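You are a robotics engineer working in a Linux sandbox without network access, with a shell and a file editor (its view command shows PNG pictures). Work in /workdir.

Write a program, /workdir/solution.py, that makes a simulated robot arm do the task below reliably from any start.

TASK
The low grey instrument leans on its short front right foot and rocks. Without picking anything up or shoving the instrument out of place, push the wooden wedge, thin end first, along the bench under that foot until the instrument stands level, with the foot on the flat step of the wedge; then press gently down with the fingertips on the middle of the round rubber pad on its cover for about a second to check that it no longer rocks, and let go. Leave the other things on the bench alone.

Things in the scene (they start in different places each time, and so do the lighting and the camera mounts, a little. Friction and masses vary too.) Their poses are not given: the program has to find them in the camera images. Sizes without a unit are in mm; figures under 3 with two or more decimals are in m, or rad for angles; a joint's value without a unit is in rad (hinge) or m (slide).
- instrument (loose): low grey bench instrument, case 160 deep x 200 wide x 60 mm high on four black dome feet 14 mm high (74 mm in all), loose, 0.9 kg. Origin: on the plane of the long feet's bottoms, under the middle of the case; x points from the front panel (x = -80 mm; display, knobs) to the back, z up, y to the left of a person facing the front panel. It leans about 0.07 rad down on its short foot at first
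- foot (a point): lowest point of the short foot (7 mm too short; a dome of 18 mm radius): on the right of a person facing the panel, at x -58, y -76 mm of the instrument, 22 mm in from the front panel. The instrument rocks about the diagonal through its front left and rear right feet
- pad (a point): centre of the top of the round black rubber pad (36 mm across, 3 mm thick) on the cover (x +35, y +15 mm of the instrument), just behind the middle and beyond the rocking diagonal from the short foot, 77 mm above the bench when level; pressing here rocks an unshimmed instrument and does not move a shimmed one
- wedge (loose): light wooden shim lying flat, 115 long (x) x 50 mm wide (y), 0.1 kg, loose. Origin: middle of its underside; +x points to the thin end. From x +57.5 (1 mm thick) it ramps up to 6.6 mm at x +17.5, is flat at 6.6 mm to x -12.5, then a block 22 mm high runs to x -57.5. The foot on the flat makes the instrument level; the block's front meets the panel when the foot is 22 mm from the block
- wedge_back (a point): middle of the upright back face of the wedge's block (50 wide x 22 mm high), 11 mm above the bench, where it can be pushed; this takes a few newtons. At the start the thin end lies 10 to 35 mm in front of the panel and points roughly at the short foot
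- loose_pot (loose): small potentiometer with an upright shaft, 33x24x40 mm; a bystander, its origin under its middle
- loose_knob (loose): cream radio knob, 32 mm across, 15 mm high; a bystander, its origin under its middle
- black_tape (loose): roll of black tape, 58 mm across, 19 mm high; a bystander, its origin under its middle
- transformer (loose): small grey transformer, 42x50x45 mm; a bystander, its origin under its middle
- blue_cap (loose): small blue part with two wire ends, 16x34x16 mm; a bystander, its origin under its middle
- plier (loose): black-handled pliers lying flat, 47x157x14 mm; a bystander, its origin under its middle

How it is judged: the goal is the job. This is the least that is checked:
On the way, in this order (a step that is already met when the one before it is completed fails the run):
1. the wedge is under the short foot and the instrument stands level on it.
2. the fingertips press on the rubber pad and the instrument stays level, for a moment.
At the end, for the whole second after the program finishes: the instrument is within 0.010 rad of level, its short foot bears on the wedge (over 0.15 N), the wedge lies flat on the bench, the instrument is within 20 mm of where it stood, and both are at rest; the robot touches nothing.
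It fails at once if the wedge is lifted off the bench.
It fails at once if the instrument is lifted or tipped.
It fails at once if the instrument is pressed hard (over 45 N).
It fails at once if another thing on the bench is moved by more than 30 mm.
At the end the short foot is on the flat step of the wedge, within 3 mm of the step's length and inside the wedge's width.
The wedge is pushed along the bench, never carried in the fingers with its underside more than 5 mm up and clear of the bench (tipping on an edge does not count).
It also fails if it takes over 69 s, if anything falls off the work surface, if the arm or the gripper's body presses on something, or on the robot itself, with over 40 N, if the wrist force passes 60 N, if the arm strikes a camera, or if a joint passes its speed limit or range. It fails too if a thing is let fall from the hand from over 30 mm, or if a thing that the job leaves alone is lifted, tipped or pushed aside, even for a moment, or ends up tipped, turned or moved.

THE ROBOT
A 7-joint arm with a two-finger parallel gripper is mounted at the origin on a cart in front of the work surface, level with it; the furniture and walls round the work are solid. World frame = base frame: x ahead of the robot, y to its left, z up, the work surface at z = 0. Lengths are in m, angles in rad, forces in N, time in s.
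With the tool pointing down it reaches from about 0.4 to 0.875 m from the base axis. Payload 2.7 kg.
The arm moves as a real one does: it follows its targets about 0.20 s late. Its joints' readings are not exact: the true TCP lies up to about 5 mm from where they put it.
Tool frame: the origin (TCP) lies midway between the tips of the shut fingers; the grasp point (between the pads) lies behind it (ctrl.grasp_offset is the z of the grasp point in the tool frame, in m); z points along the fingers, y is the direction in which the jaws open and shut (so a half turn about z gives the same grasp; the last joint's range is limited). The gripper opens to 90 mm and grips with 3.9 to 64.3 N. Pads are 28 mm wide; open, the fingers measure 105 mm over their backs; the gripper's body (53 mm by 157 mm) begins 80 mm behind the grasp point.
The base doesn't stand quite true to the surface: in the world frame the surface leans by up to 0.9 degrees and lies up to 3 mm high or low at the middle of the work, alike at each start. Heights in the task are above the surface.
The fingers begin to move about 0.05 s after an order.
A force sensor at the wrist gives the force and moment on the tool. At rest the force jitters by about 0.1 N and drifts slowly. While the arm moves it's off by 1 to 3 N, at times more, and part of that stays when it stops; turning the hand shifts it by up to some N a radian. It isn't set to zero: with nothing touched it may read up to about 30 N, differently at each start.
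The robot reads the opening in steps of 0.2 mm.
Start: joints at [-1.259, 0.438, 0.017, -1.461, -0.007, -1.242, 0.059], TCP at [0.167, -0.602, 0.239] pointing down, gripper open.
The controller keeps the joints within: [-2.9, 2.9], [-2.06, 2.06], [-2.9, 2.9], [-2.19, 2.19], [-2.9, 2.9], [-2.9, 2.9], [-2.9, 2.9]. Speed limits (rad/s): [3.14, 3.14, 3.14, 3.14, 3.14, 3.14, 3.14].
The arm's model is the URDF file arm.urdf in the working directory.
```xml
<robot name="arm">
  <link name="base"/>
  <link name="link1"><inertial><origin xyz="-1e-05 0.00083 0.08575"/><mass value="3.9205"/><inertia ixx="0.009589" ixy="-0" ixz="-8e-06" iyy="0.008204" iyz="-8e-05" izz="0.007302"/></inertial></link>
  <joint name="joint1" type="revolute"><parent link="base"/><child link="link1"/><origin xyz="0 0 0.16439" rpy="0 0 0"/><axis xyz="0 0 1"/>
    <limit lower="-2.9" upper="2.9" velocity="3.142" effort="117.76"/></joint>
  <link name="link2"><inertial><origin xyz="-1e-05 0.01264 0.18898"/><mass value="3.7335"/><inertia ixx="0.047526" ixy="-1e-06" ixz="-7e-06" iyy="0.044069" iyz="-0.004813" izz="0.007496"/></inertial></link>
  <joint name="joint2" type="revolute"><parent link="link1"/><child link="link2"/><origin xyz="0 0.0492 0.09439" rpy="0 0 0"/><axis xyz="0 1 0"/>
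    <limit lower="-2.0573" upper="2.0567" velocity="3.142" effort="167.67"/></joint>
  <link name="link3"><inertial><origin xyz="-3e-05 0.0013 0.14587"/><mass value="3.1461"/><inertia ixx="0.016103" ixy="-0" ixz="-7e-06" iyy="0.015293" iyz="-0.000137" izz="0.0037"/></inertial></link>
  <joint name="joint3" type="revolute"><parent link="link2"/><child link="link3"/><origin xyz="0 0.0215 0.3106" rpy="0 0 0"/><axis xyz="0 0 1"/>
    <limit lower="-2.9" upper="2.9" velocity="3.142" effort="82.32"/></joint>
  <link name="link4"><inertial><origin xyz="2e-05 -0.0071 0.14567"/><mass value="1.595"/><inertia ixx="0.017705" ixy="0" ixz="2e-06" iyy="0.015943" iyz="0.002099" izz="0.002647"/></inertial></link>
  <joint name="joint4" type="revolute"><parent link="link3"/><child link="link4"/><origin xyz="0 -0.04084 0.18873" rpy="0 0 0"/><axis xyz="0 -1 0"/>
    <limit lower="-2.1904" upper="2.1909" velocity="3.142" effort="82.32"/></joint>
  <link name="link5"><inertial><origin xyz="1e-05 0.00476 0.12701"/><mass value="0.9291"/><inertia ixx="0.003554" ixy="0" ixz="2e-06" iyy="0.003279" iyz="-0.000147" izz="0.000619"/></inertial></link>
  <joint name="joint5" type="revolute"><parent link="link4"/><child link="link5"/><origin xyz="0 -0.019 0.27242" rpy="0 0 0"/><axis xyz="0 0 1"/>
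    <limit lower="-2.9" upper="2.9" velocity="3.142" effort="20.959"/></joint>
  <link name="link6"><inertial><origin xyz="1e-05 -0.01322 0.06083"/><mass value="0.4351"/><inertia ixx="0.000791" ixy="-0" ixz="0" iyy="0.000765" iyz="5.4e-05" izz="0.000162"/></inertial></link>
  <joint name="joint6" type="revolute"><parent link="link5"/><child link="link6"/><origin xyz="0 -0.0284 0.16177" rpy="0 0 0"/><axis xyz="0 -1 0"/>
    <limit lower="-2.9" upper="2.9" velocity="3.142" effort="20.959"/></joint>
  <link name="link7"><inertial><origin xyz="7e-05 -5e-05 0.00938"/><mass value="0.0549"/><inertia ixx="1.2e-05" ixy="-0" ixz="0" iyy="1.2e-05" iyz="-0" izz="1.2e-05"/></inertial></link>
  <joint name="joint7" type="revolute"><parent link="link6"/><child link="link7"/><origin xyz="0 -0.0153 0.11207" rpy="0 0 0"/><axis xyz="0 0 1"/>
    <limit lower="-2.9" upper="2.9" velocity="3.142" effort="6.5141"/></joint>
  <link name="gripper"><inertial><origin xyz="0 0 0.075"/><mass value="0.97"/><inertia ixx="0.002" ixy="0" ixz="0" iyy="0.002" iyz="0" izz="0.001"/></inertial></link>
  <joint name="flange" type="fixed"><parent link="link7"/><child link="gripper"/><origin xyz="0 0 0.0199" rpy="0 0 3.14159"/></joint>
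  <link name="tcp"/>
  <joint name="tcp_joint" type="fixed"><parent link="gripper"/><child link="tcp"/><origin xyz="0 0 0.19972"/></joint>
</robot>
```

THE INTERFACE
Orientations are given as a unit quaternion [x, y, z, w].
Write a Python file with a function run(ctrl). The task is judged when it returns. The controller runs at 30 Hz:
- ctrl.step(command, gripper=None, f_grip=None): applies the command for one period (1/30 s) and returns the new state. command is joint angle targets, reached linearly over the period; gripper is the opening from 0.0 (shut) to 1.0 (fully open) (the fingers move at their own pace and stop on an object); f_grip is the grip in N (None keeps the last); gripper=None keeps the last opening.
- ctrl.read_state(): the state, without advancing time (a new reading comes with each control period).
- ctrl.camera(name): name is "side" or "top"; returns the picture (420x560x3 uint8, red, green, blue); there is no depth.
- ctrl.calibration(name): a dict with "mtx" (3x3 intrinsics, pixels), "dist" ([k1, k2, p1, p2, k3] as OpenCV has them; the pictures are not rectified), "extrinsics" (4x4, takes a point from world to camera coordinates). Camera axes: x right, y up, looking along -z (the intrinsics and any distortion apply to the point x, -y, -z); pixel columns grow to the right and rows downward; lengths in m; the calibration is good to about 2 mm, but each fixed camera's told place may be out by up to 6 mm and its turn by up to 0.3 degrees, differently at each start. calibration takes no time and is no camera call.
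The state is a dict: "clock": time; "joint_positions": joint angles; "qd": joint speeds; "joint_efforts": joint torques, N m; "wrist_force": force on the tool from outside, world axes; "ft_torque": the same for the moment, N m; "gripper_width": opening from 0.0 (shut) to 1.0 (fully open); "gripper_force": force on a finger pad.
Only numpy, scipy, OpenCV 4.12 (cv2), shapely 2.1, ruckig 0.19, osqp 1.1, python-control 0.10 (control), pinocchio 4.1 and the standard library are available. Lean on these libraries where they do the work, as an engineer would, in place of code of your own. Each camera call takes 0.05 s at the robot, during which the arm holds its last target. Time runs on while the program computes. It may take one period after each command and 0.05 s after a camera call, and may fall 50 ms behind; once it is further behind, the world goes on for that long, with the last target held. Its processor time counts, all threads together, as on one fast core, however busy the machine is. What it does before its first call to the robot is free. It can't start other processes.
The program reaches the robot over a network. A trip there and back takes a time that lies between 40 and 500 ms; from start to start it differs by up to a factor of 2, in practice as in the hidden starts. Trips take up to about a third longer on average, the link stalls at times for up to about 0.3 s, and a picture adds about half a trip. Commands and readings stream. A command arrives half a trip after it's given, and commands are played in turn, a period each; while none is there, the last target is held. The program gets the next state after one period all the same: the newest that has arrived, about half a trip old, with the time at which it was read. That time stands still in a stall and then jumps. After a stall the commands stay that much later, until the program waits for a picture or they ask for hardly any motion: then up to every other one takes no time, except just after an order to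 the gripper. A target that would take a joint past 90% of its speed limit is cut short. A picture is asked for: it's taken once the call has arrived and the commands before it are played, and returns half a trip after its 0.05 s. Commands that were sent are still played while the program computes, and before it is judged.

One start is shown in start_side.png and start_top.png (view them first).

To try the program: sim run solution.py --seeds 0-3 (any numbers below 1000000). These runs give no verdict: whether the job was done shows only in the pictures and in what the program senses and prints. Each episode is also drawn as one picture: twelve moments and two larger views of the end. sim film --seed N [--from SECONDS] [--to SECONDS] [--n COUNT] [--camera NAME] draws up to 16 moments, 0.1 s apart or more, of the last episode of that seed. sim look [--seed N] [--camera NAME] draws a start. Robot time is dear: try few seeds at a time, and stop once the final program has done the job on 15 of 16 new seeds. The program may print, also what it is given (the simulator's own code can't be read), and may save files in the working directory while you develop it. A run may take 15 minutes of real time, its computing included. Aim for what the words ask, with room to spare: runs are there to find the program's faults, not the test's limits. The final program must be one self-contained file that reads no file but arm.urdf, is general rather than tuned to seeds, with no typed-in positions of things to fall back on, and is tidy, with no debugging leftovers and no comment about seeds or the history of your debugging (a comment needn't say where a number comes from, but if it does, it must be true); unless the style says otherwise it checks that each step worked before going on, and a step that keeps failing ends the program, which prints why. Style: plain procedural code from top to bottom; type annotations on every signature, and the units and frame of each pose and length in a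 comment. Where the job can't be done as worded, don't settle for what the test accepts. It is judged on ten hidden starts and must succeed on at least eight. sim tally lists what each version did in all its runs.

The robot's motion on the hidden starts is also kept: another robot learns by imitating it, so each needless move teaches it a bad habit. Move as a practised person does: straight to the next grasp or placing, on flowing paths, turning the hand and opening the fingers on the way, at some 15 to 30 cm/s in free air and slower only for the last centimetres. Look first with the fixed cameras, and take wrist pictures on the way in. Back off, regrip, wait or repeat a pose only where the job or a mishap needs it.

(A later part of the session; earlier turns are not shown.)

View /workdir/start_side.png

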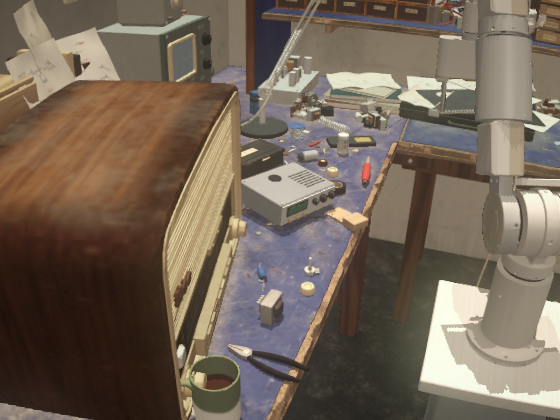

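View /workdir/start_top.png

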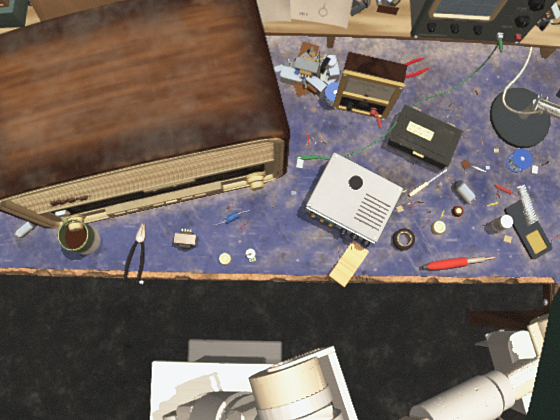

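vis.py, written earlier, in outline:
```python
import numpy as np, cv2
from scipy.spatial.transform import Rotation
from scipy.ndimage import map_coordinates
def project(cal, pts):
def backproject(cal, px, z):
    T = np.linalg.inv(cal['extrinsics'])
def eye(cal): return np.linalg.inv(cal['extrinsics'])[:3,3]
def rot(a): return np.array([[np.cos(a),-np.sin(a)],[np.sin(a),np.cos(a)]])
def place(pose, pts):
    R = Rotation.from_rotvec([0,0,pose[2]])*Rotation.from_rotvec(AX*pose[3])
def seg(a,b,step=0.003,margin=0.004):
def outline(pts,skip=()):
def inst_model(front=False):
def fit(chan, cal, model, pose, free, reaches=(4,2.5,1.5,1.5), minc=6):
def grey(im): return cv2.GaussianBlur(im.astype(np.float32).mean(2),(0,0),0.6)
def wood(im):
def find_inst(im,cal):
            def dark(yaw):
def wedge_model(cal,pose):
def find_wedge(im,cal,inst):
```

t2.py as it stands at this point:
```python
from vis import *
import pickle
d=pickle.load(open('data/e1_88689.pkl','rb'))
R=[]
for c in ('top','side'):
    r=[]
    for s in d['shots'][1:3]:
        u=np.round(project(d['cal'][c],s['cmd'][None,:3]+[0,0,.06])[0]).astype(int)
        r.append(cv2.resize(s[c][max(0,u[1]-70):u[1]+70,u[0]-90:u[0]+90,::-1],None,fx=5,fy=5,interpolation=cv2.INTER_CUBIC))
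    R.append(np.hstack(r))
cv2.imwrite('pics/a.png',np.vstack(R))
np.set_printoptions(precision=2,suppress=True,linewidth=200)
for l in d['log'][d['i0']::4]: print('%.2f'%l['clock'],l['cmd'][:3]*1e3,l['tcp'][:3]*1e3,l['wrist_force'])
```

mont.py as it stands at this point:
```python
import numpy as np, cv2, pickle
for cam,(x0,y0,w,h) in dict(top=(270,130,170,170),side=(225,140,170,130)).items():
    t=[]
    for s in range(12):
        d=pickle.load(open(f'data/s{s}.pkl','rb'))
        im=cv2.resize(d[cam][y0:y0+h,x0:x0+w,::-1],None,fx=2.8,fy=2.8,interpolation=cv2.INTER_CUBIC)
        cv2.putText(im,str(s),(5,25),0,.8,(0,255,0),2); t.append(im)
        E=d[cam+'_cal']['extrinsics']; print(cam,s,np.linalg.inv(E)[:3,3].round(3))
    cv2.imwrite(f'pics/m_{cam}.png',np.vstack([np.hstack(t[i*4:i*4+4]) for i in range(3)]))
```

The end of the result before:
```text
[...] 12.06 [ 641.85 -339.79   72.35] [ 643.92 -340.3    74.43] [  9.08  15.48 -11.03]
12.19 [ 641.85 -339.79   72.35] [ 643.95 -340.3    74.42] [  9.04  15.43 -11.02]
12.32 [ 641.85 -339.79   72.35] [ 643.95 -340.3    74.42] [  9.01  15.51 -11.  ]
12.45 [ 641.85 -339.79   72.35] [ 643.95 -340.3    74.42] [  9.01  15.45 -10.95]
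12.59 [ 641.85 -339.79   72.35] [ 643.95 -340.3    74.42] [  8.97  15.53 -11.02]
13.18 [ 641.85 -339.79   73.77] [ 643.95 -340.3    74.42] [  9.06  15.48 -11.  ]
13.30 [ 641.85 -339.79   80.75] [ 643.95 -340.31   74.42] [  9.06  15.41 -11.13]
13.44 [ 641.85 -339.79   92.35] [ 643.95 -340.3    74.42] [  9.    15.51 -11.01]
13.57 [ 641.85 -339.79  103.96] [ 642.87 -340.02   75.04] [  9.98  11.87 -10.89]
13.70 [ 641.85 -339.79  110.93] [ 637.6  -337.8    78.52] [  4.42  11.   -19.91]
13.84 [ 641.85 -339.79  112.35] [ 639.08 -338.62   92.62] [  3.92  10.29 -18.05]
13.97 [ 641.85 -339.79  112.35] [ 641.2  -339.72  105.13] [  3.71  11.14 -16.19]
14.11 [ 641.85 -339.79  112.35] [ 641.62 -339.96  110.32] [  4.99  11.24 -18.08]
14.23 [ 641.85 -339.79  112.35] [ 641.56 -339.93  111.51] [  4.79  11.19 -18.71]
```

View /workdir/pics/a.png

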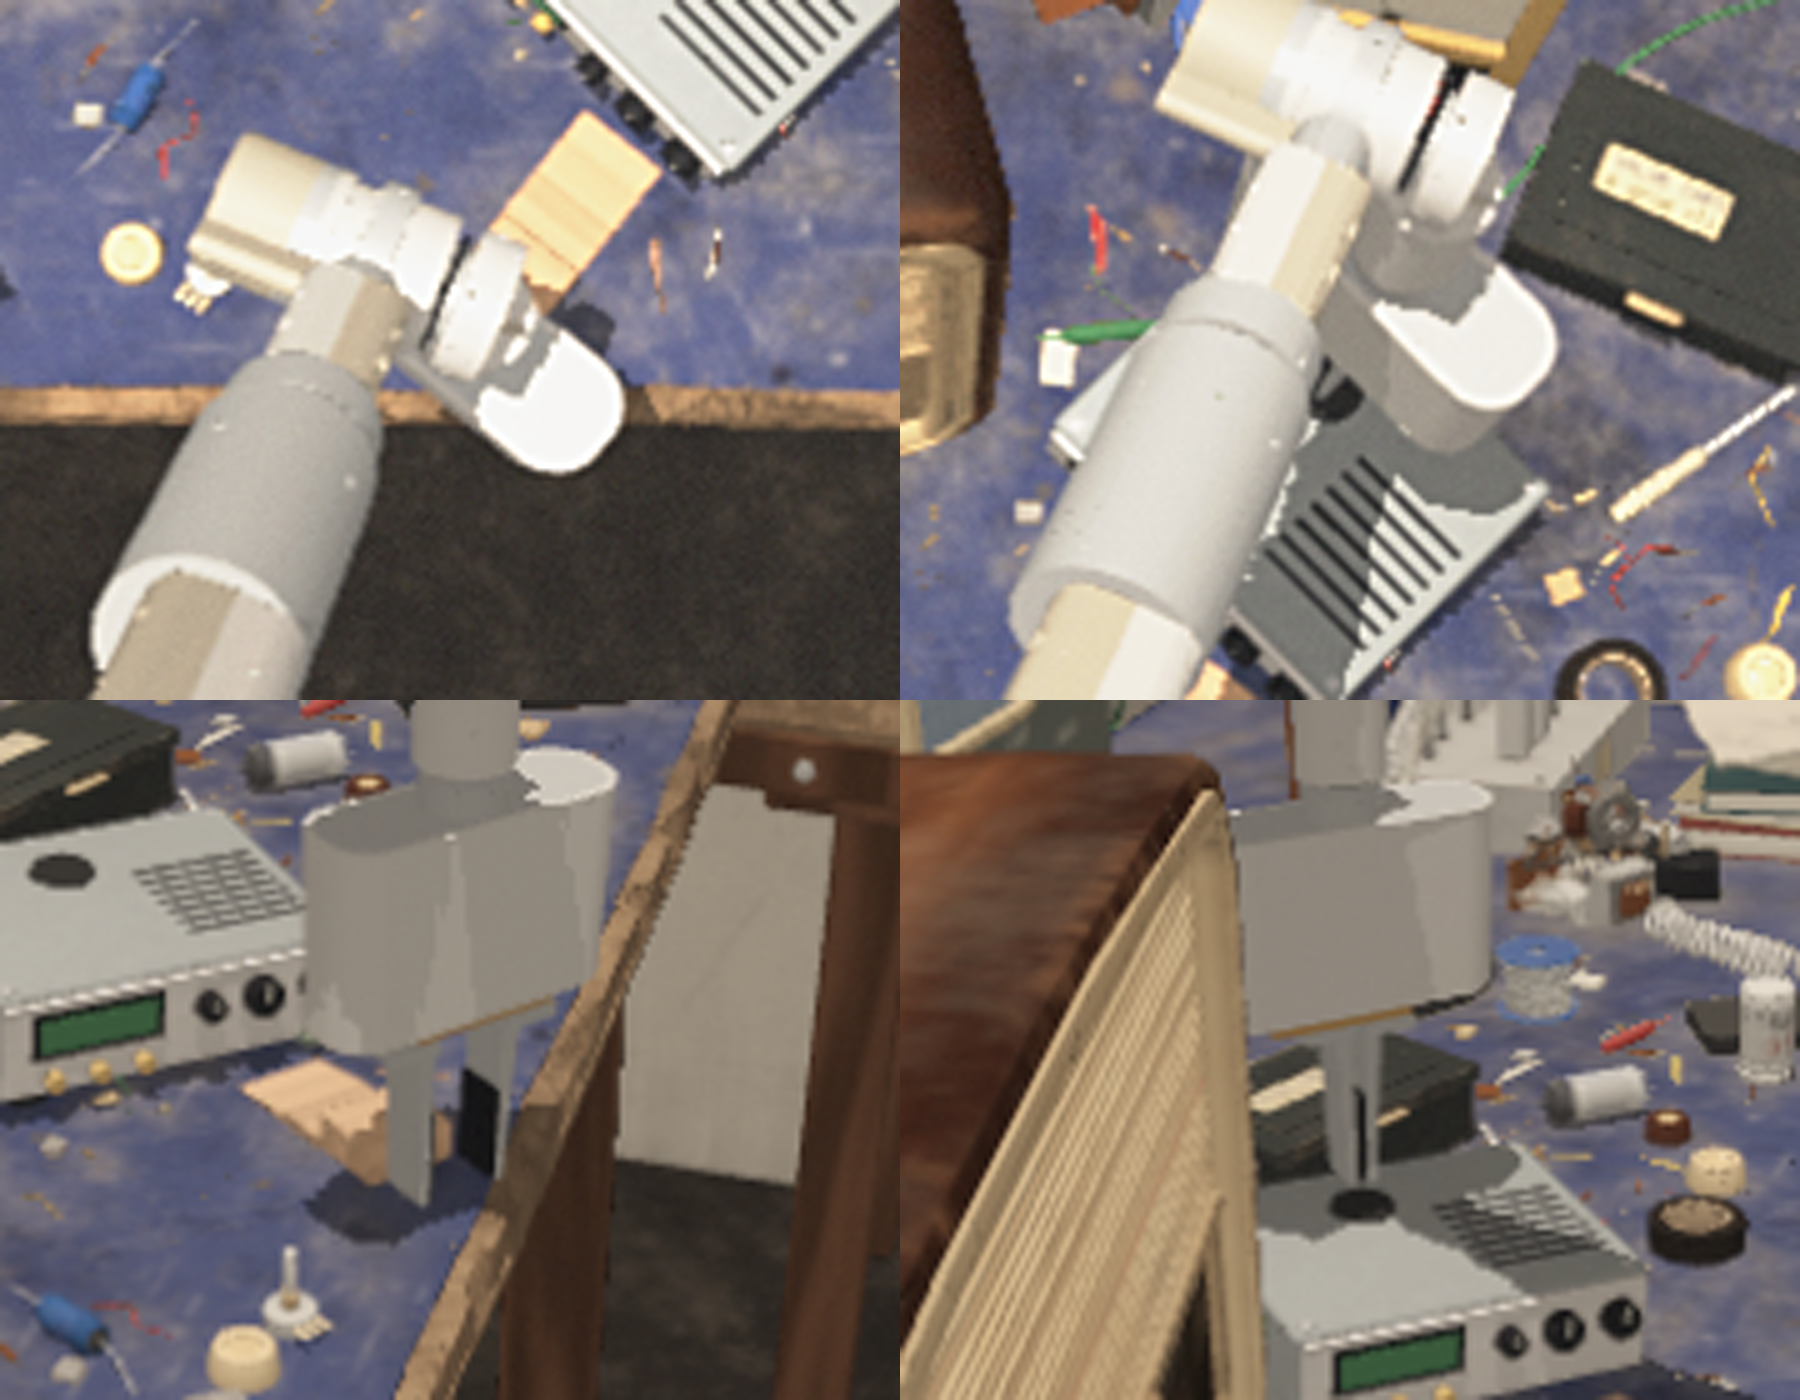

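```bash
cd /workdir; cat > t3.py <<'E'
from vis import *
import pickle
exec(open('mot.py').read())
d=pickle.load(open('data/e1_88689.pkl','rb'))
cal=d['cal']
im=d['shots'][0]
a=cv2.resize(im['top'][0:200,200:340,::-1],None,fx=4,fy=4,interpolation=cv2.INTER_CUBIC); b=cv2.resize(im['side'][60:260,150:290,::-1],None,fx=4,fy=4,interpolation=cv2.INTER_CUBIC)
for z in (.34,.38,.42):
    P=backproject(cal['side'],[[236,88],[130,81]],z); print(z,P.round(3))
    for u in project(cal['top'],P): cv2.circle(a,tuple(((u-[200,0])*4).astype(int)),4,(0,255,0),-1)
print(backproject(cal['top'],[[287,138],[270,60],[256,0]],.38).round(3))
R=[]
for c in ('top','side'):
    s=d['shots'][1]; p=fk(s['state']['joint_positions']); print(p, s['state']['joint_positions'])
    u=np.round(project(cal[c],p[None,:3]+[0,0,.1])[0]).astype(int)-50
    o=cv2.resize(s[c][u[1]:u[1]+100,u[0]:u[0]+100,::-1],None,fx=8,fy=8,interpolation=cv2.INTER_CUBIC)
    t=np.linspace(0,np.pi,20); st=np.c_[.0265*np.cos(t),.052+.0265*np.sin(t)]; st=np.r_[st,-st]
    for z in (.0915,.175):
        P=np.c_[p[:2]+st@rot(p[3]).T,np.full(40,p[2]+z)]
        cv2.polylines(o,[((project(cal[c],P)-u+.5)*8).astype(np.int32)],True,(0,0,255))
    for y in (-.017,.017):
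        P=np.c_[p[:2]+np.array([[-.014,y],[.014,y],[.014,y],[-.014,y]])@rot(p[3]).T,p[2]+np.array([0,0,.04,.04])]
        cv2.polylines(o,[((project(cal[c],P)-u+.5)*8).astype(np.int32)],True,(0,255,0))
    R.append(o)
cv2.imwrite('pics/a.png',np.vstack([np.hstack(R),np.hstack([a,b,np.zeros((800,480,3),np.uint8)])]))
q=d['shots'][1]['state']['joint_positions']
for r in (.45,.43,.41,.39): print(r,ik(np.array([r,0,.01,0]),q).round(2))
E
python t3.py
```

View /workdir/pics/a.png

```text
0.34 [[ 0.649 -0.267  0.34 ]
 [ 0.932 -0.254  0.34 ]]
0.38 [[ 0.599 -0.151  0.38 ]
 [ 0.855 -0.14   0.38 ]]
0.42 [[ 0.55  -0.036  0.42 ]
 [ 0.778 -0.026  0.42 ]]
[[ 0.63  -0.149  0.38 ]
 [ 0.792 -0.116  0.38 ]
 [ 0.928 -0.086  0.38 ]]
[ 0.39346661 -0.20305871  0.01401837 -0.6759191 ] [-0.41588471  0.42882076  0.01655938 -2.14814663 -0.01284951 -0.56465643
  0.285952  ]
[ 0.39346661 -0.20305871  0.01401837 -0.6759191 ] [-0.41588471  0.42882076  0.01655938 -2.14814663 -0.01284951 -0.56465643
  0.285952  ]
0.45 [ 0.06  0.45  0.02 -2.13 -0.01 -0.56  0.09]
0.43 [ 0.06  0.42  0.02 -2.18 -0.01 -0.54  0.09]
0.41 [ 0.07  0.4   0.02 -2.23 -0.01 -0.52  0.09]
0.39 [ 0.07  0.37  0.02 -2.28 -0.01 -0.49  0.1 ]
```

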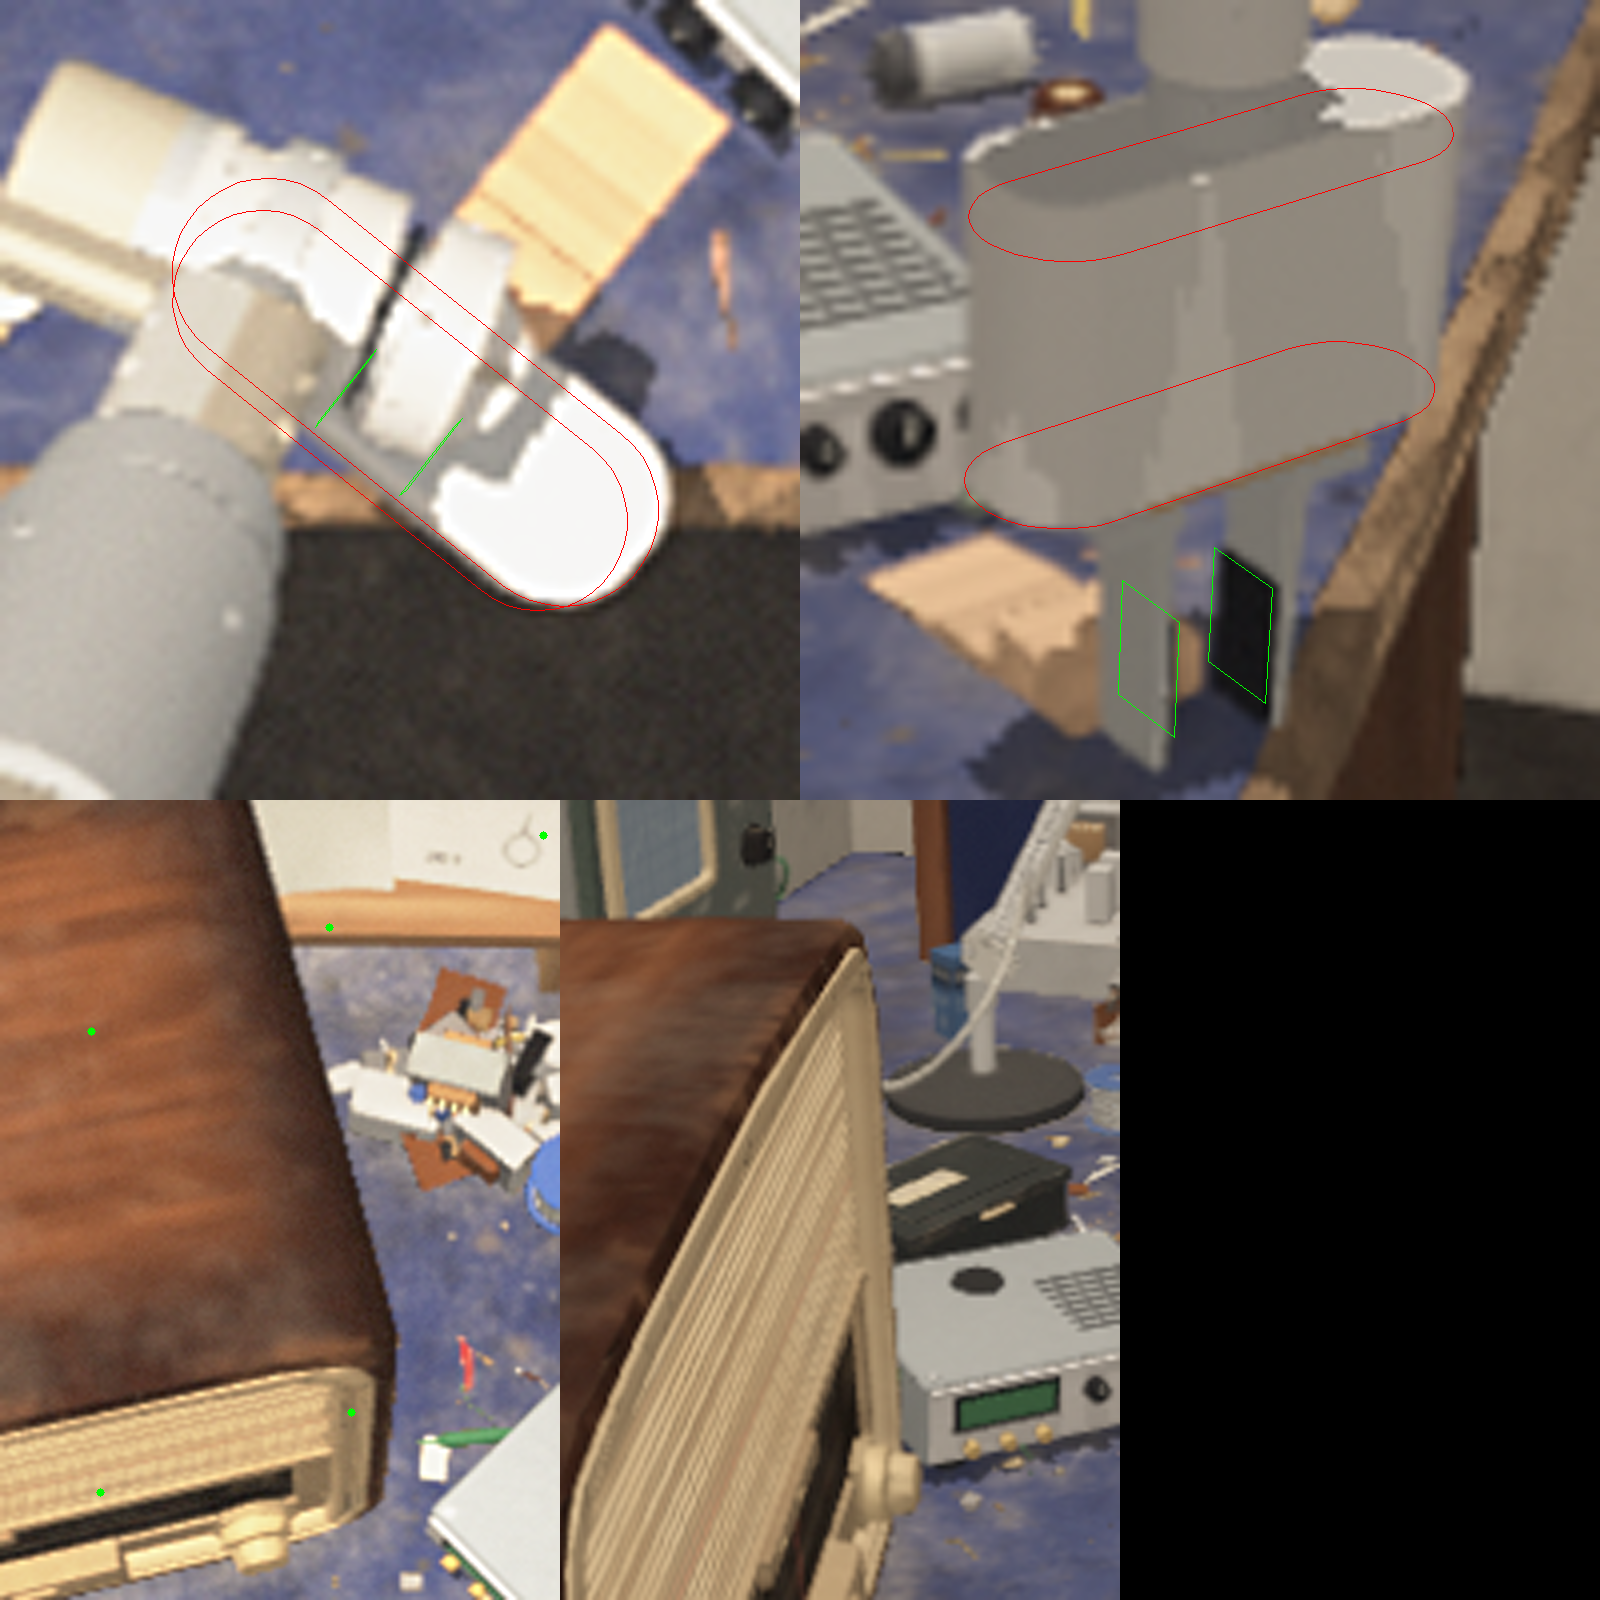

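```bash
cd /workdir; cat > solution.py <<'E'
"""Shim the rocking instrument: push the wedge under its short foot, then press on its pad.

Lengths are in m, angles in rad, forces in N, times in s.
A pose is [x, y, z, yaw, pitch, roll] (turns about z, the new y, the new x), in the world frame
unless a comment says otherwise. The hand's pose is that of the TCP; with all three angles zero
the fingers point down and the jaws open along y, so the hand frame has its z axis up the fingers.
An outline is rows of [point, direction] in a thing's own frame; seen by the camera, the picture
is brighter on the left of each direction.
"""
from collections.abc import Iterator
from typing import Any

import cv2
import numpy as np
import pinocchio as pin
import ruckig
import shapely
from scipy.interpolate import BPoly, make_interp_spline
from scipy.ndimage import map_coordinates
from scipy.optimize import least_squares
from scipy.spatial.transform import Rotation

Array = np.ndarray
Calibration = dict[str, Array]

PERIOD = 1 / 30
MODEL = pin.buildModelFromUrdf("arm.urdf")
DATA = MODEL.createData()
TCP = MODEL.getFrameId("tcp")
TOOL_IN_HAND = np.diag([1.0, -1.0, -1.0])
MOVED_JOINTS = [0, 1, 3, 4, 5, 6]  # the upper arm's twist is held, which keeps the elbow up
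ELBOW, ELBOW_MOST = 3, 2.15

# Instrument, in its own frame (m, rad).
CASE_SIZE = np.array([0.160, 0.200])
COVER_HALF = np.array([0.079, 0.099])  # the flat of the cover, inside its rounded edges
COVER_Z, CASE_BOTTOM_Z = 0.074, 0.014
FOOT = np.array([-0.058, -0.076, 0.0])
PAD, PAD_RADIUS = np.array([0.035, 0.015, 0.077]), 0.018
START_LEAN = 0.074
LEAN_AXIS = np.array([0, 0, 0, 0, -0.795, 0.607])  # change of pose per rad of lean on the foot

# Wedge, in its own frame (m).
WEDGE_PROFILE = np.array([(-0.0575, 0.0), (0.0575, 0.0), (0.0575, 0.001), (0.0175, 0.0066),
                          (-0.0125, 0.0066), (-0.0125, 0.022), (-0.0575, 0.022)])  # x, z
WEDGE_HALF_LENGTH, WEDGE_HALF_WIDTH, BLOCK_HEIGHT = 0.0575, 0.025, 0.022
FLAT_END_X = 0.0175
FOOT_GOAL_X = 0.012  # the block meets the panel at 0.0095

# Hand, in the hand frame (m).
FINGER_HALF_WIDTH = 0.014
BODY_RADIUS, BODY_HALF_STRAIGHT, BODY_BOTTOM_Z, BODY_TOP_Z = 0.0265, 0.052, 0.098, 0.197

PUSH_OPENING = 0.033 / 0.090  # share of the full opening: both fingers bear on the block's back
PUSH_HEIGHT = 0.009  # m, fingertips above the bench
STANDOFF = 0.020  # m, fingers behind the wedge while the hand is sighted
PRESS_ROLL = 0.25  # rad, leans the bulky wrist to the right, away from the tall radio
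HOVER = 0.008  # m, fingertips above the pad before the press
PRESS_FORCE = 7.0
JAM_FORCE = 15.0
FREE_SPEED, PUSH_SPEED, TOUCH_SPEED = 0.28, 0.05, 0.008  # m/s
TRIES = 3

PLANAR = np.eye(6)[[0, 1, 3]]  # changes of pose: x, y and yaw


class StepFailed(Exception):
    """A step of the job did not work; the message says why."""


# ---------------------------------------------------------------- geometry

def rotation(pose: Array) -> Array:
    return Rotation.from_euler("ZYX", pose[3:]).as_matrix()


def to_world(pose: Array, points: Array) -> Array:
    """Points (m) given in the frame of pose, in the world frame."""
    return points @ rotation(pose).T + pose[:3]


def upright(pose: Array) -> Array:
    return np.r_[pose[:4], 0.0, 0.0]


def foot_on_wedge(instrument: Array, wedge: Array) -> Array:
    """The short foot's x and y (m) in the wedge frame."""
    return ((to_world(upright(instrument), FOOT) - wedge[:3]) @ rotation(wedge))[:2]


def project(cal: Calibration, points: Array) -> Array:
    """World points (m) as pixels (column, row)."""
    local = (points @ cal["extrinsics"][:3, :3].T + cal["extrinsics"][:3, 3]) * [1, -1, -1]
    pixels = cv2.projectPoints(local, np.zeros(3), np.zeros(3), cal["mtx"], cal["dist"])[0]
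    return pixels.reshape(-1, 2)


def back_project(cal: Calibration, pixels: Array, z: float) -> Array:
    """World points (m) at height z (m) that are seen at the pixels."""
    flat = cv2.undistortPoints(pixels.astype(float), cal["mtx"], cal["dist"]).reshape(-1, 2)
    camera = np.linalg.inv(cal["extrinsics"])
    rays = np.c_[flat[:, 0], -flat[:, 1], -np.ones(len(flat))] @ camera[:3, :3].T
    return camera[:3, 3] + rays * ((z - camera[2, 3]) / rays[:, 2:])


# ---------------------------------------------------------------- outlines

def edge_outline(start: Array, end: Array) -> Array:
    """Outline of a straight edge between two points (m), about one row every 2.5 mm."""
    length = np.linalg.norm(end - start)
    count = max(1, round(length / 0.0025))
    points = start + np.outer((np.arange(count) + 0.5) / count, end - start)
    return np.c_[points, np.tile((end - start) / length, (count, 1))]


def chain_outline(corners: Array) -> Array:
    return np.vstack([edge_outline(a, b) for a, b in zip(corners, corners[1:])])


def outline_pixels(cal: Calibration, pose: Array, outline: Array) -> tuple[Array, Array]:
    """An outline's pixels, and its unit normals in the picture, towards the bright side."""
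    pixels = project(cal, to_world(pose, outline[:, :3]))
    along = project(cal, to_world(pose, outline[:, :3] + 1e-3 * outline[:, 3:])) - pixels
    along /= np.linalg.norm(along, axis=1, keepdims=True)
    return pixels, np.c_[along[:, 1], -along[:, 0]]


def prism_silhouette(cal: Calibration, pose: Array, near: Array, far: Array) -> Array:
    """Outline of the silhouette of a bright prism, given the corners (m) of its two ends."""
    count = len(near)
    corners = np.vstack([near, far])
    sides = [(i, (i + 1) % count) for i in range(count)]
    faces = [[*range(count)], [*range(count, 2 * count)]]
    faces += [[i, j, j + count, i + count] for i, j in sides]
    edges = sides + [(i + count, j + count) for i, j in sides]
    edges += [(i, i + count) for i in range(count)]
    seen = project(cal, to_world(pose, corners))
    shape = shapely.union_all([shapely.Polygon(seen[face]).buffer(0.01) for face in faces])
    outline = np.vstack([edge_outline(corners[i], corners[j]) for i, j in edges])
    pixels, normals = outline_pixels(cal, pose, outline)
    left = shapely.contains_xy(shape, pixels + 0.05 * normals)
    right = shapely.contains_xy(shape, pixels - 0.05 * normals)
    outline[right, 3:] *= -1
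    return outline[left != right]


def wedge_outline(cal: Calibration, wedge: Array) -> Array:
    ends = [np.insert(WEDGE_PROFILE, 1, y, axis=1) for y in (-WEDGE_HALF_WIDTH, WEDGE_HALF_WIDTH)]
    return prism_silhouette(cal, wedge, *ends)


def hand_outline(cal: Calibration, hand: Array) -> Array:
    """Silhouette of the round right end of the gripper's body, which the wrist leaves in view."""
    angles = np.linspace(0, np.pi, 13)
    arc = BODY_RADIUS * np.c_[np.cos(angles), np.sin(angles)] + [0, BODY_HALF_STRAIGHT]
    ends = [np.insert(np.vstack([arc, -arc]), 2, z, axis=1) for z in (BODY_BOTTOM_Z, BODY_TOP_Z)]
    outline = prism_silhouette(cal, hand, *ends)
    return outline[outline[:, 1] < -0.035]


def cover_outline() -> Array:
    """The pad's rim and the cover's edges, but for the front one, which the bezel blurs."""
    corners = np.insert(COVER_HALF * [(-1, -1), (1, -1), (1, 1), (-1, 1)], 2, COVER_Z, axis=1)
    angles = np.linspace(2 * np.pi, 0, 41)
    rim = PAD_RADIUS * np.c_[np.cos(angles), np.sin(angles)] + PAD[:2]
    rim = np.insert(rim, 2, (PAD[2] + COVER_Z) / 2, axis=1)
    return np.vstack([chain_outline(corners), chain_outline(rim)])


# ---------------------------------------------------------------- seeing

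def blend(picture: Array, weights: tuple[float, float, float]) -> Array:
    """One smoothed channel: the weighted sum of red, green and blue."""
    return cv2.GaussianBlur(picture.astype(np.float32) @ np.float32(weights), (0, 0), 0.6)


def sample(channel: Array, pixels: Array) -> Array:
    return map_coordinates(channel, [pixels[..., 1], pixels[..., 0]], order=1, mode="nearest")


def edge_offsets(channel: Array, pixels: Array, normals: Array, reach: float) -> Array:
    """Pixels along each normal to the strongest rising edge within reach; NaN if there is none."""
    steps = np.arange(-reach - 1, reach + 1.01, 0.25)
    profiles = sample(channel, pixels[:, None] + steps[:, None] * normals[:, None])
    rises, steps = profiles[:, 4:] - profiles[:, :-4], steps[2:-2]
    around = np.argmax(rises[:, 2:-2], axis=1)[:, None] + np.arange(5)
    peaks = np.take_along_axis(rises, around, axis=1)
    weights = np.maximum(peaks - 0.5 * peaks[:, 2:3], 1e-6)
    offsets = np.average(steps[around], axis=1, weights=weights)
    return np.where((peaks[:, 2] > 6) & (np.abs(steps[around[:, 2]]) < reach), offsets, np.nan)


def search_pose(channel: Array, cal: Calibration, pose: Array, outline: Array,
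                axes: Array, reach: float) -> Array:
    """Shift pose by up to reach (m) along each of two axes to where the outline fits best."""
    pixels, normals = outline_pixels(cal, pose, outline)
    moves = np.stack([outline_pixels(cal, pose + 1e-3 * axis, outline)[0] - pixels
                      for axis in axes]) / 1e-3
    span = np.arange(-reach, reach + 1e-6, 0.002)
    shifts = np.stack(np.meshgrid(span, span), axis=-1).reshape(-1, 2)
    tried = pixels + np.tensordot(shifts, moves, 1)
    rises = sample(channel, tried + normals) - sample(channel, tried - normals)
    return pose + shifts[np.tanh(rises / 60).sum(axis=1).argmax()] @ axes


def fit_pose(channel: Array, cal: Calibration, pose: Array, outline: Array, axes: Array,
             reaches: tuple[float, ...] = (2.5, 1.5, 1.5)) -> tuple[Array, float]:
    """Refine pose along axes; also gives the share of the outline that then lies on an edge."""
    share = 0.0
    for reach in reaches:
        pixels, normals = outline_pixels(cal, pose, outline)
        offsets = edge_offsets(channel, pixels, normals, reach)
        found = np.isfinite(offsets)
        if found.sum() < 12:
            return pose, 0.0
        slopes = np.stack([(outline_pixels(cal, pose + 1e-4 * axis, outline)[0] - pixels) * normals
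                           for axis in axes]).sum(axis=2).T[found] / 1e-4
        fit = least_squares(lambda x: slopes @ x - offsets[found], np.zeros(len(axes)),
                            jac=lambda x: slopes.copy(), x_scale="jac", loss="cauchy",
                            f_scale=0.2 * reach, ftol=1e-4)
        pose = pose + fit.x @ axes
        share = np.sum(np.abs(fit.fun) < 0.6) / len(outline)
    return pose, share


def find_instrument(picture: Array, cal: Calibration) -> Array | None:
    """The leaning instrument's pose, from its bright grey cover in the top picture."""
    grey = blend(picture, (1 / 3, 1 / 3, 1 / 3))
    colourless = cv2.cvtColor(picture, cv2.COLOR_RGB2HSV)[..., 1] < 42
    for threshold in (170, 145, 200, 120, 95):
        mask = np.uint8(colourless & (grey > threshold))
        mask = cv2.morphologyEx(mask, cv2.MORPH_OPEN, np.ones((3, 3), np.uint8))
        for contour in cv2.findContours(mask, cv2.RETR_EXTERNAL, cv2.CHAIN_APPROX_NONE)[0]:
            if len(contour) < 150:
                continue
            rim = back_project(cal, contour, COVER_Z)[:, :2]
            centre, size, degrees = cv2.minAreaRect(rim.astype(np.float32))
            if np.abs(np.sort(size) - CASE_SIZE).max() > 0.03:
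                continue
            yaw = np.radians(degrees) + (0 if size[0] < size[1] else np.pi / 2)
            poses = [np.r_[centre, 0, turn % (2 * np.pi) - np.pi, 0, 0] + START_LEAN * LEAN_AXIS
                     for turn in (yaw, yaw + np.pi)]
            pad_shades = sample(grey, project(cal, np.array([to_world(p, PAD) for p in poses])))
            for index in np.argsort(pad_shades):
                pose, share = fit_pose(grey, cal, poses[index], cover_outline(), PLANAR,
                                       (5, 3, 1.5, 1.5))
                if share > 0.75 and sample(grey, project(cal, to_world(pose, PAD[None]))) < 110:
                    return pose
    return None


def find_wedge(picture: Array, cal: Calibration, instrument: Array) -> Array | None:
    """The wedge's pose, from the pale wooden oblong before the short foot in the top picture."""
    cell, half = 0.002, 36  # a plan view's cell (m), and the cells on each side of its kernel
    xs, ys = np.meshgrid(np.arange(-0.28, -0.05, cell), np.arange(-0.20, 0.05, cell))
    plan = to_world(upright(instrument), np.dstack([xs, ys, np.full_like(xs, 0.011)]))
    pixels = project(cal, plan.reshape(-1, 3)).reshape(*xs.shape, 2)
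    woodiness = sample(blend(picture, (0.3, 0.7, -0.5)), pixels)
    u, v = np.meshgrid(*[cell * np.arange(-half, half + 1)] * 2)
    best, pose = -np.inf, instrument
    for turn in np.arange(-0.6, 0.61, 0.05):
        outside = np.maximum(np.abs(u * np.cos(turn) + v * np.sin(turn)) - WEDGE_HALF_LENGTH,
                             np.abs(v * np.cos(turn) - u * np.sin(turn)) - WEDGE_HALF_WIDTH)
        inside, ring = outside < 0, (outside >= 0) & (outside < 0.008)
        kernel = np.float32(inside / inside.sum() - ring / ring.sum())
        _, score, _, (col, row) = cv2.minMaxLoc(cv2.matchTemplate(woodiness, kernel, cv2.TM_CCORR))
        if score > best:
            best, pose = score, np.r_[plan[row + half, col + half, :2], 0, instrument[3] + turn, 0, 0]
    pose, share = fit_pose(blend(picture, (0.5, 0.5, 0)), cal, pose, wedge_outline(cal, pose),
                           PLANAR, (3, 2, 1.5, 1.5))
    return pose if share > 0.5 else None


def look_at_bench(ctrl: Any) -> tuple[Array, Array]:
    """Poses of the instrument and the wedge, as the top camera has them."""
    cal = ctrl.calibration("top")
    for _ in range(TRIES):
        picture = ctrl.camera("top")
        instrument = find_instrument(picture, cal)
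        wedge = None if instrument is None else find_wedge(picture, cal, instrument)
        if wedge is not None:
            return instrument, wedge
    raise StepFailed(f"the {'instrument' if instrument is None else 'wedge'} was not found")


def sight_hand(ctrl: Any) -> Array:
    """The change of pose (x and y only) from the top camera's world to the arm's."""
    cal = ctrl.calibration("top")
    for _ in range(TRIES):
        grey = blend(ctrl.camera("top"), (1 / 3, 1 / 3, 1 / 3))
        hand = hand_pose(ctrl.read_state()["joint_positions"])
        outline = hand_outline(cal, hand)
        seen = search_pose(grey, cal, hand, outline, PLANAR[:2], 0.020)
        seen, share = fit_pose(grey, cal, seen, outline, PLANAR[:2], (1.5, 1.5))
        print("hand", share, (hand - seen)[:2])
        if share > 0.4:
            return hand - seen
    raise StepFailed("the hand was not found in the top picture")


# ---------------------------------------------------------------- moving

def hand_pose(joints: Array) -> Array:
    pin.framesForwardKinematics(MODEL, DATA, joints)
    tool = DATA.oMf[TCP]
    return np.r_[tool.translation, Rotation.from_matrix(tool.rotation @ TOOL_IN_HAND).as_euler("ZYX")]


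def solve_joints(hand: Array, guess: Array) -> Array:
    joints, goal = guess.copy(), rotation(hand) @ TOOL_IN_HAND
    for _ in range(30):
        pin.framesForwardKinematics(MODEL, DATA, joints)
        tool = DATA.oMf[TCP]
        error = np.r_[hand[:3] - tool.translation, pin.log3(goal @ tool.rotation.T)]
        if np.abs(error).max() < 1e-6:
            return joints
        jacobian = pin.computeFrameJacobian(MODEL, DATA, joints, TCP, pin.LOCAL_WORLD_ALIGNED)
        change = np.linalg.solve(jacobian[:, MOVED_JOINTS], error)
        joints[MOVED_JOINTS] += change / max(1.0, np.abs(change).max() / 0.3)
    raise StepFailed("a pose of the hand is out of the arm's reach")


def curve(*poses: Array) -> Array:
    """Poses along the Bezier curve with these control poses."""
    return BPoly(np.array(poses)[:, None], [0, 1])(np.linspace(0, 1, 60))


def timed(path: Array, speed: float, acceleration: float) -> Iterator[Array]:
    """A pose for each period along path, from rest to rest, within speed and acceleration."""
    lengths = np.r_[0, np.cumsum(np.linalg.norm(np.diff(path[:, :3], axis=0), axis=1))]
    spline = make_interp_spline(lengths, path)
    wanted, profile = ruckig.InputParameter(1), ruckig.Trajectory(1)
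    wanted.target_position, wanted.max_velocity = [lengths[-1]], [speed]
    wanted.max_acceleration, wanted.max_jerk = [acceleration], [3 * acceleration]
    ruckig.Ruckig(1).calculate(wanted, profile)
    for time in np.linspace(0, profile.duration, int(profile.duration / PERIOD) + 2)[1:]:
        yield spline(profile.at_time(time)[0][0])


def move(ctrl: Any, joints: Array, path: Array, opening: float | None = None) -> Array:
    """Follow path through free air; gives the last joint targets."""
    for hand in timed(path, FREE_SPEED, 0.6):
        joints = solve_joints(hand, joints)
        ctrl.step(joints, opening)
    return joints


def hold(ctrl: Any, joints: Array, duration: float) -> Array:
    """Keep the joint targets for duration; gives the mean wrist force (world axes)."""
    return np.mean([ctrl.step(joints)["wrist_force"] for _ in range(round(duration / PERIOD))], 0)


# ---------------------------------------------------------------- pushing

def plan_wedge_path(instrument: Array, wedge: Array) -> Array:
    """Wedge poses that end square to the panel with the foot in the middle of the flat step.

    Two fingertips hold the wedge steady only while the line of its friction passes between them.
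    The unknowns are, for each stretch of the way, the wedge's turn per m and the sideways drift
    of the foot per m; least squares keeps that line central and the sideways friction small.
    """
    count = 24
    start_x, start_y = foot_on_wedge(instrument, wedge)
    start_turn = wedge[3] - instrument[3]
    xs = np.linspace(start_x, FOOT_GOAL_X, count + 1)  # the foot's x in the wedge frame
    stretch = xs[0] - xs[1]
    supports = np.array([-0.0575, -0.0125, 0.0175])  # x in the wedge frame
    loads = np.array([0.35, 0.42, 0.23])  # shares of the wedge's weight
    foot_loads = np.interp(xs[1:], [WEDGE_HALF_LENGTH, WEDGE_HALF_LENGTH + 0.010], [3.0, 0.0])

    def states(rates: Array) -> tuple[Array, Array]:
        turns, ys = stretch * np.cumsum(np.insert(rates.reshape(2, -1), 0, 0, axis=1), axis=1)
        return start_turn + turns, start_y + ys

    def costs(rates: Array) -> Array:
        turning, drifting = rates.reshape(2, -1)
        turns, ys = states(rates)
        slips = turning[:, None] * (supports - xs[1:, None]) - drifting[:, None]
        sideways = slips @ loads - foot_loads * drifting
        moment = (slips @ (loads * (supports + WEDGE_HALF_LENGTH))
                  - foot_loads * (drifting * (xs[1:] + WEDGE_HALF_LENGTH) + ys[1:]))
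        return np.r_[moment / (1 + foot_loads) / 0.015, sideways / (1 + foot_loads) / 0.4,
                     foot_loads * ys[1:] / 0.080, turning / 20,
                     np.diff(turning) / 2, np.diff(drifting) / 0.15,
                     turns[-1] / 0.02, ys[-1] / 0.004]

    base = costs(np.zeros(2 * count))
    matrix = np.array([costs(unit) - base for unit in np.eye(2 * count)]).T
    turns, ys = states(np.linalg.lstsq(matrix, -base, rcond=None)[0])
    foot = to_world(upright(instrument), FOOT)
    return np.array([np.r_[to_world(np.r_[foot, yaw, 0, 0], np.array([-x, -y, 0])), yaw, 0, 0]
                     for x, y, yaw in zip(xs, ys, instrument[3] + turns)])


def behind(wedge: Array, gap: float, pitch: float) -> Array:
    """The hand's pose with the fingers' front edges gap (m) behind the wedge's block."""
    overhang = (BLOCK_HEIGHT - PUSH_HEIGHT) * np.tan(pitch)
    corner = to_world(wedge, np.array([-WEDGE_HALF_LENGTH - gap - overhang, 0, PUSH_HEIGHT]))
    angles = [wedge[3], pitch, 0]
    return np.r_[to_world(np.r_[corner, angles], np.array([-FINGER_HALF_WIDTH, 0, 0])), angles]


def standoff_pose(wedge: Array, joints: Array) -> Array:
    """The hand's pose behind the wedge, pitched forward as far as the elbow's range needs."""
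    for pitch in np.arange(0, 0.5, 0.02):
        hand = behind(wedge, STANDOFF, pitch)
        joints = solve_joints(hand, joints)
        if abs(joints[ELBOW]) < ELBOW_MOST:
            return hand
    raise StepFailed("the wedge lies too close to the robot")


def push_wedge(ctrl: Any, joints: Array, instrument: Array, wedge: Array) -> Array:
    """Close in on the wedge from the standoff and push it home; gives the last joint targets."""
    start = hand_pose(joints)
    wedges = plan_wedge_path(instrument, wedge)
    pitches = np.linspace(start[4], 0, len(wedges))
    pushing = np.array([behind(pose, 0, pitch) for pose, pitch in zip(wedges, pitches)])
    near = [behind(wedge, gap, start[4]) for gap in (0.6 * STANDOFF, 0.3 * STANDOFF)]
    path = np.vstack([curve(start, *near, pushing[0])[:-1], pushing])
    unloaded = ctrl.read_state()["wrist_force"]
    for hand in timed(path, PUSH_SPEED, 0.1):
        joints = solve_joints(hand, joints)
        if np.linalg.norm(ctrl.step(joints)["wrist_force"] - unloaded) > JAM_FORCE:
            break
    hold(ctrl, joints, 0.3)
    return joints


# ---------------------------------------------------------------- pressing

def go_to_pad(ctrl: Any, joints: Array, instrument: Array) -> Array:
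    """Back off the wedge and swing over the panel to just above the pad, shutting the fingers."""
    start = hand_pose(joints)
    hover = np.r_[to_world(upright(instrument), PAD) + [0, 0, HOVER], start[3] / 2, 0, PRESS_ROLL]
    back = np.r_[rotation(start)[:, 0] * -0.025, 0, 0, 0]
    up = np.eye(6)[2]
    path = curve(start, start + back + 0.01 * up, start + back + 0.20 * up,
                 hover + 0.09 * up, hover + 0.04 * up, hover)
    joints = move(ctrl, joints, path[:18] if False else path, 0.0)
    return joints


def press_pad(ctrl: Any, joints: Array, unloaded: Array) -> Array:
    """Lower the fingertips until they bear on the pad with PRESS_FORCE."""
    hand = hand_pose(joints)
    lowest = hand[2] - HOVER - 0.015
    steady = 0
    for _ in range(round(6 / PERIOD)):
        joints = solve_joints(hand, joints)
        force = ctrl.step(joints)["wrist_force"] - unloaded
        speed = TOUCH_SPEED if force[2] < 1.5 else 0.0005 * (PRESS_FORCE - force[2])
        hand[2] -= speed * PERIOD
        steady = steady + 1 if force[2] > 0.6 * PRESS_FORCE else 0
        if steady * PERIOD > 0.7:
            return joints
        if hand[2] < lowest:
            break
    raise StepFailed("the fingertips did not come to bear on the pad")


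def do_job(ctrl: Any) -> None:
    up = np.eye(6)[2]
    instrument, wedge = look_at_bench(ctrl)
    ctrl.camera("side")
    joints = np.array(ctrl.read_state()["joint_positions"])
    start, standoff = hand_pose(joints), standoff_pose(wedge, joints)
    joints = move(ctrl, joints, curve(start, standoff + 0.10 * up, standoff), PUSH_OPENING)
    hold(ctrl, joints, 0.1)
    shift = sight_hand(ctrl)
    ctrl.camera("side")
    joints = push_wedge(ctrl, joints, instrument + shift, wedge + shift)
    ctrl.camera("side"); ctrl.camera("top")
    joints = go_to_pad(ctrl, joints, instrument + shift)
    ctrl.camera("side"); ctrl.camera("top")
    joints = press_pad(ctrl, joints, hold(ctrl, joints, 0.1))
    ctrl.camera("side")
    hand = hand_pose(joints)
    joints = move(ctrl, joints, curve(hand, hand + 0.05 * up))
    hold(ctrl, joints, 0.2)


def run(ctrl: Any) -> None:
    try:
        do_job(ctrl)
    except StepFailed as why:
        print(f"Stopped: {why}.")
E
cat > t4.py <<'E'
from solution import *
import pickle,time
np.set_printoptions(precision=1,suppress=True,linewidth=220)
q0=np.array([-1.259, 0.438, 0.017, -1.461, -0.007, -1.242, 0.059])
for s in range(12):
    d=pickle.load(open(f'data/s{s}.pkl','rb')); t0=time.process_time()
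    I=find_instrument(d['top'],d['top_cal']); W=find_wedge(d['top'],d['top_cal'],I); t1=time.process_time()
    P=plan_wedge_path(I,W); h=standoff_pose(W,q0)
    F=np.array([np.r_[foot_on_wedge(I,p)*1e3,(p[3]-I[3])*57.3] for p in P])
    print(s,'t %.2f %.2f'%(t1-t0,time.process_time()-t1),'pitch',h[4],'x',F[::4,0],'y',F[::4,1],'th',F[::4,2])
d=pickle.load(open('data/e1_88689.pkl','rb')); s=d['shots'][1]; cal=d['cal']['top']
g=blend(s['top'],(1/3,)*3); h=hand_pose(s['state']['joint_positions']); o=hand_outline(cal,h)
p=search_pose(g,cal,h,o,PLANAR[:2],.02); p2,sh=fit_pose(g,cal,p,o,PLANAR[:2],(1.5,1.5)); print((p-h)*1e3,(p2-h)*1e3,sh,len(o))
E
python t4.py
```

```text
0 t 0.07 0.01 pitch 0.02 x [90. 77. 64. 51. 38. 25. 12.] y [-27.1 -18.6 -13.4 -11.4  -9.8  -8.4  -6.9] th [ 6.4  1.7 -1.8 -3.4 -3.2 -2.  -0.2]
1 t 0.04 0.00 pitch 0.04 x [104.1  88.8  73.4  58.1  42.7  27.4  12. ] y [7.5 4.9 2.9 2.1 1.8 1.5 1.2] th [-2.1 -0.7  0.3  0.9  0.9  0.6  0. ]
2 t 0.05 0.01 pitch 0.08 x [97.4 83.2 69.  54.7 40.5 26.2 12. ] y [13.9  9.   5.5  4.1  3.4  2.6  2. ] th [-13.1 -10.4  -8.   -5.8  -3.7  -1.8  -0. ]
3 t 0.06 0.01 pitch 0.1 x [108.8  92.7  76.5  60.4  44.3  28.1  12. ] y [21.1 13.7  7.9  5.2  4.2  3.4  2.6] th [-9.4 -5.7 -2.5 -0.4  0.5  0.5  0.1]
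4 t 0.05 0.00 pitch 0.02 x [93.4 79.9 66.3 52.7 39.1 25.6 12. ] y [20.8 13.9  9.3  7.7  6.5  5.4  4.4] th [-9.6 -5.8 -2.7 -0.8  0.1  0.3  0.1]
5 t 0.05 0.01 pitch 0.14 x [92.8 79.4 65.9 52.4 38.9 25.5 12. ] y [15.3 10.3  6.9  5.7  4.8  4.   3.2] th [-7.9 -5.1 -2.8 -1.2 -0.4 -0.   0.1]
6 t 0.04 0.00 pitch 0.0 x [88.  75.4 62.7 50.  37.3 24.7 12. ] y [2.  1.3 0.8 0.6 0.4 0.3 0.2] th [-4.7 -4.2 -3.7 -2.9 -2.  -1.  -0. ]
7 t 0.04 0.00 pitch 0.0 x [108.9  92.7  76.6  60.4  44.3  28.1  12. ] y [9.2 5.9 3.5 2.5 2.1 1.8 1.5] th [0.3 1.9 3.1 3.6 3.  1.7 0.1]
8 t 0.05 0.01 pitch 0.06 x [90.5 77.4 64.3 51.2 38.2 25.1 12. ] y [9.7 6.6 4.7 3.9 3.4 2.9 2.4] th [-3.2 -1.5 -0.2  0.5  0.7  0.5  0.1]
9 t 0.04 0.00 pitch 0.0 x [87.8 75.2 62.5 49.9 37.3 24.6 12. ] y [-36.6 -25.5 -19.1 -16.4 -14.1 -12.   -9.9] th [12.3  5.9  1.1 -1.5 -2.1 -1.5 -0.2]
10 t 0.05 0.00 pitch 0.0 x [99.3 84.8 70.2 55.7 41.1 26.6 12. ] y [-3.3 -2.1 -1.  -0.5 -0.3 -0.   0.1] th [10.1  9.3  8.4  7.   5.   2.6  0.1]
11 t 0.04 0.01 pitch 0.18 x [109.7  93.4  77.1  60.8  44.6  28.3  12. ] y [ 5.   3.3  1.7  0.8  0.5  0.2 -0. ] th [-11.  -10.1  -9.   -7.6  -5.5  -2.9  -0.1]
[ 2. -2.  0.  0.  0.  0.] [ 1.6 -1.4  0.   0.   0.   0. ] 0.76 100
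```

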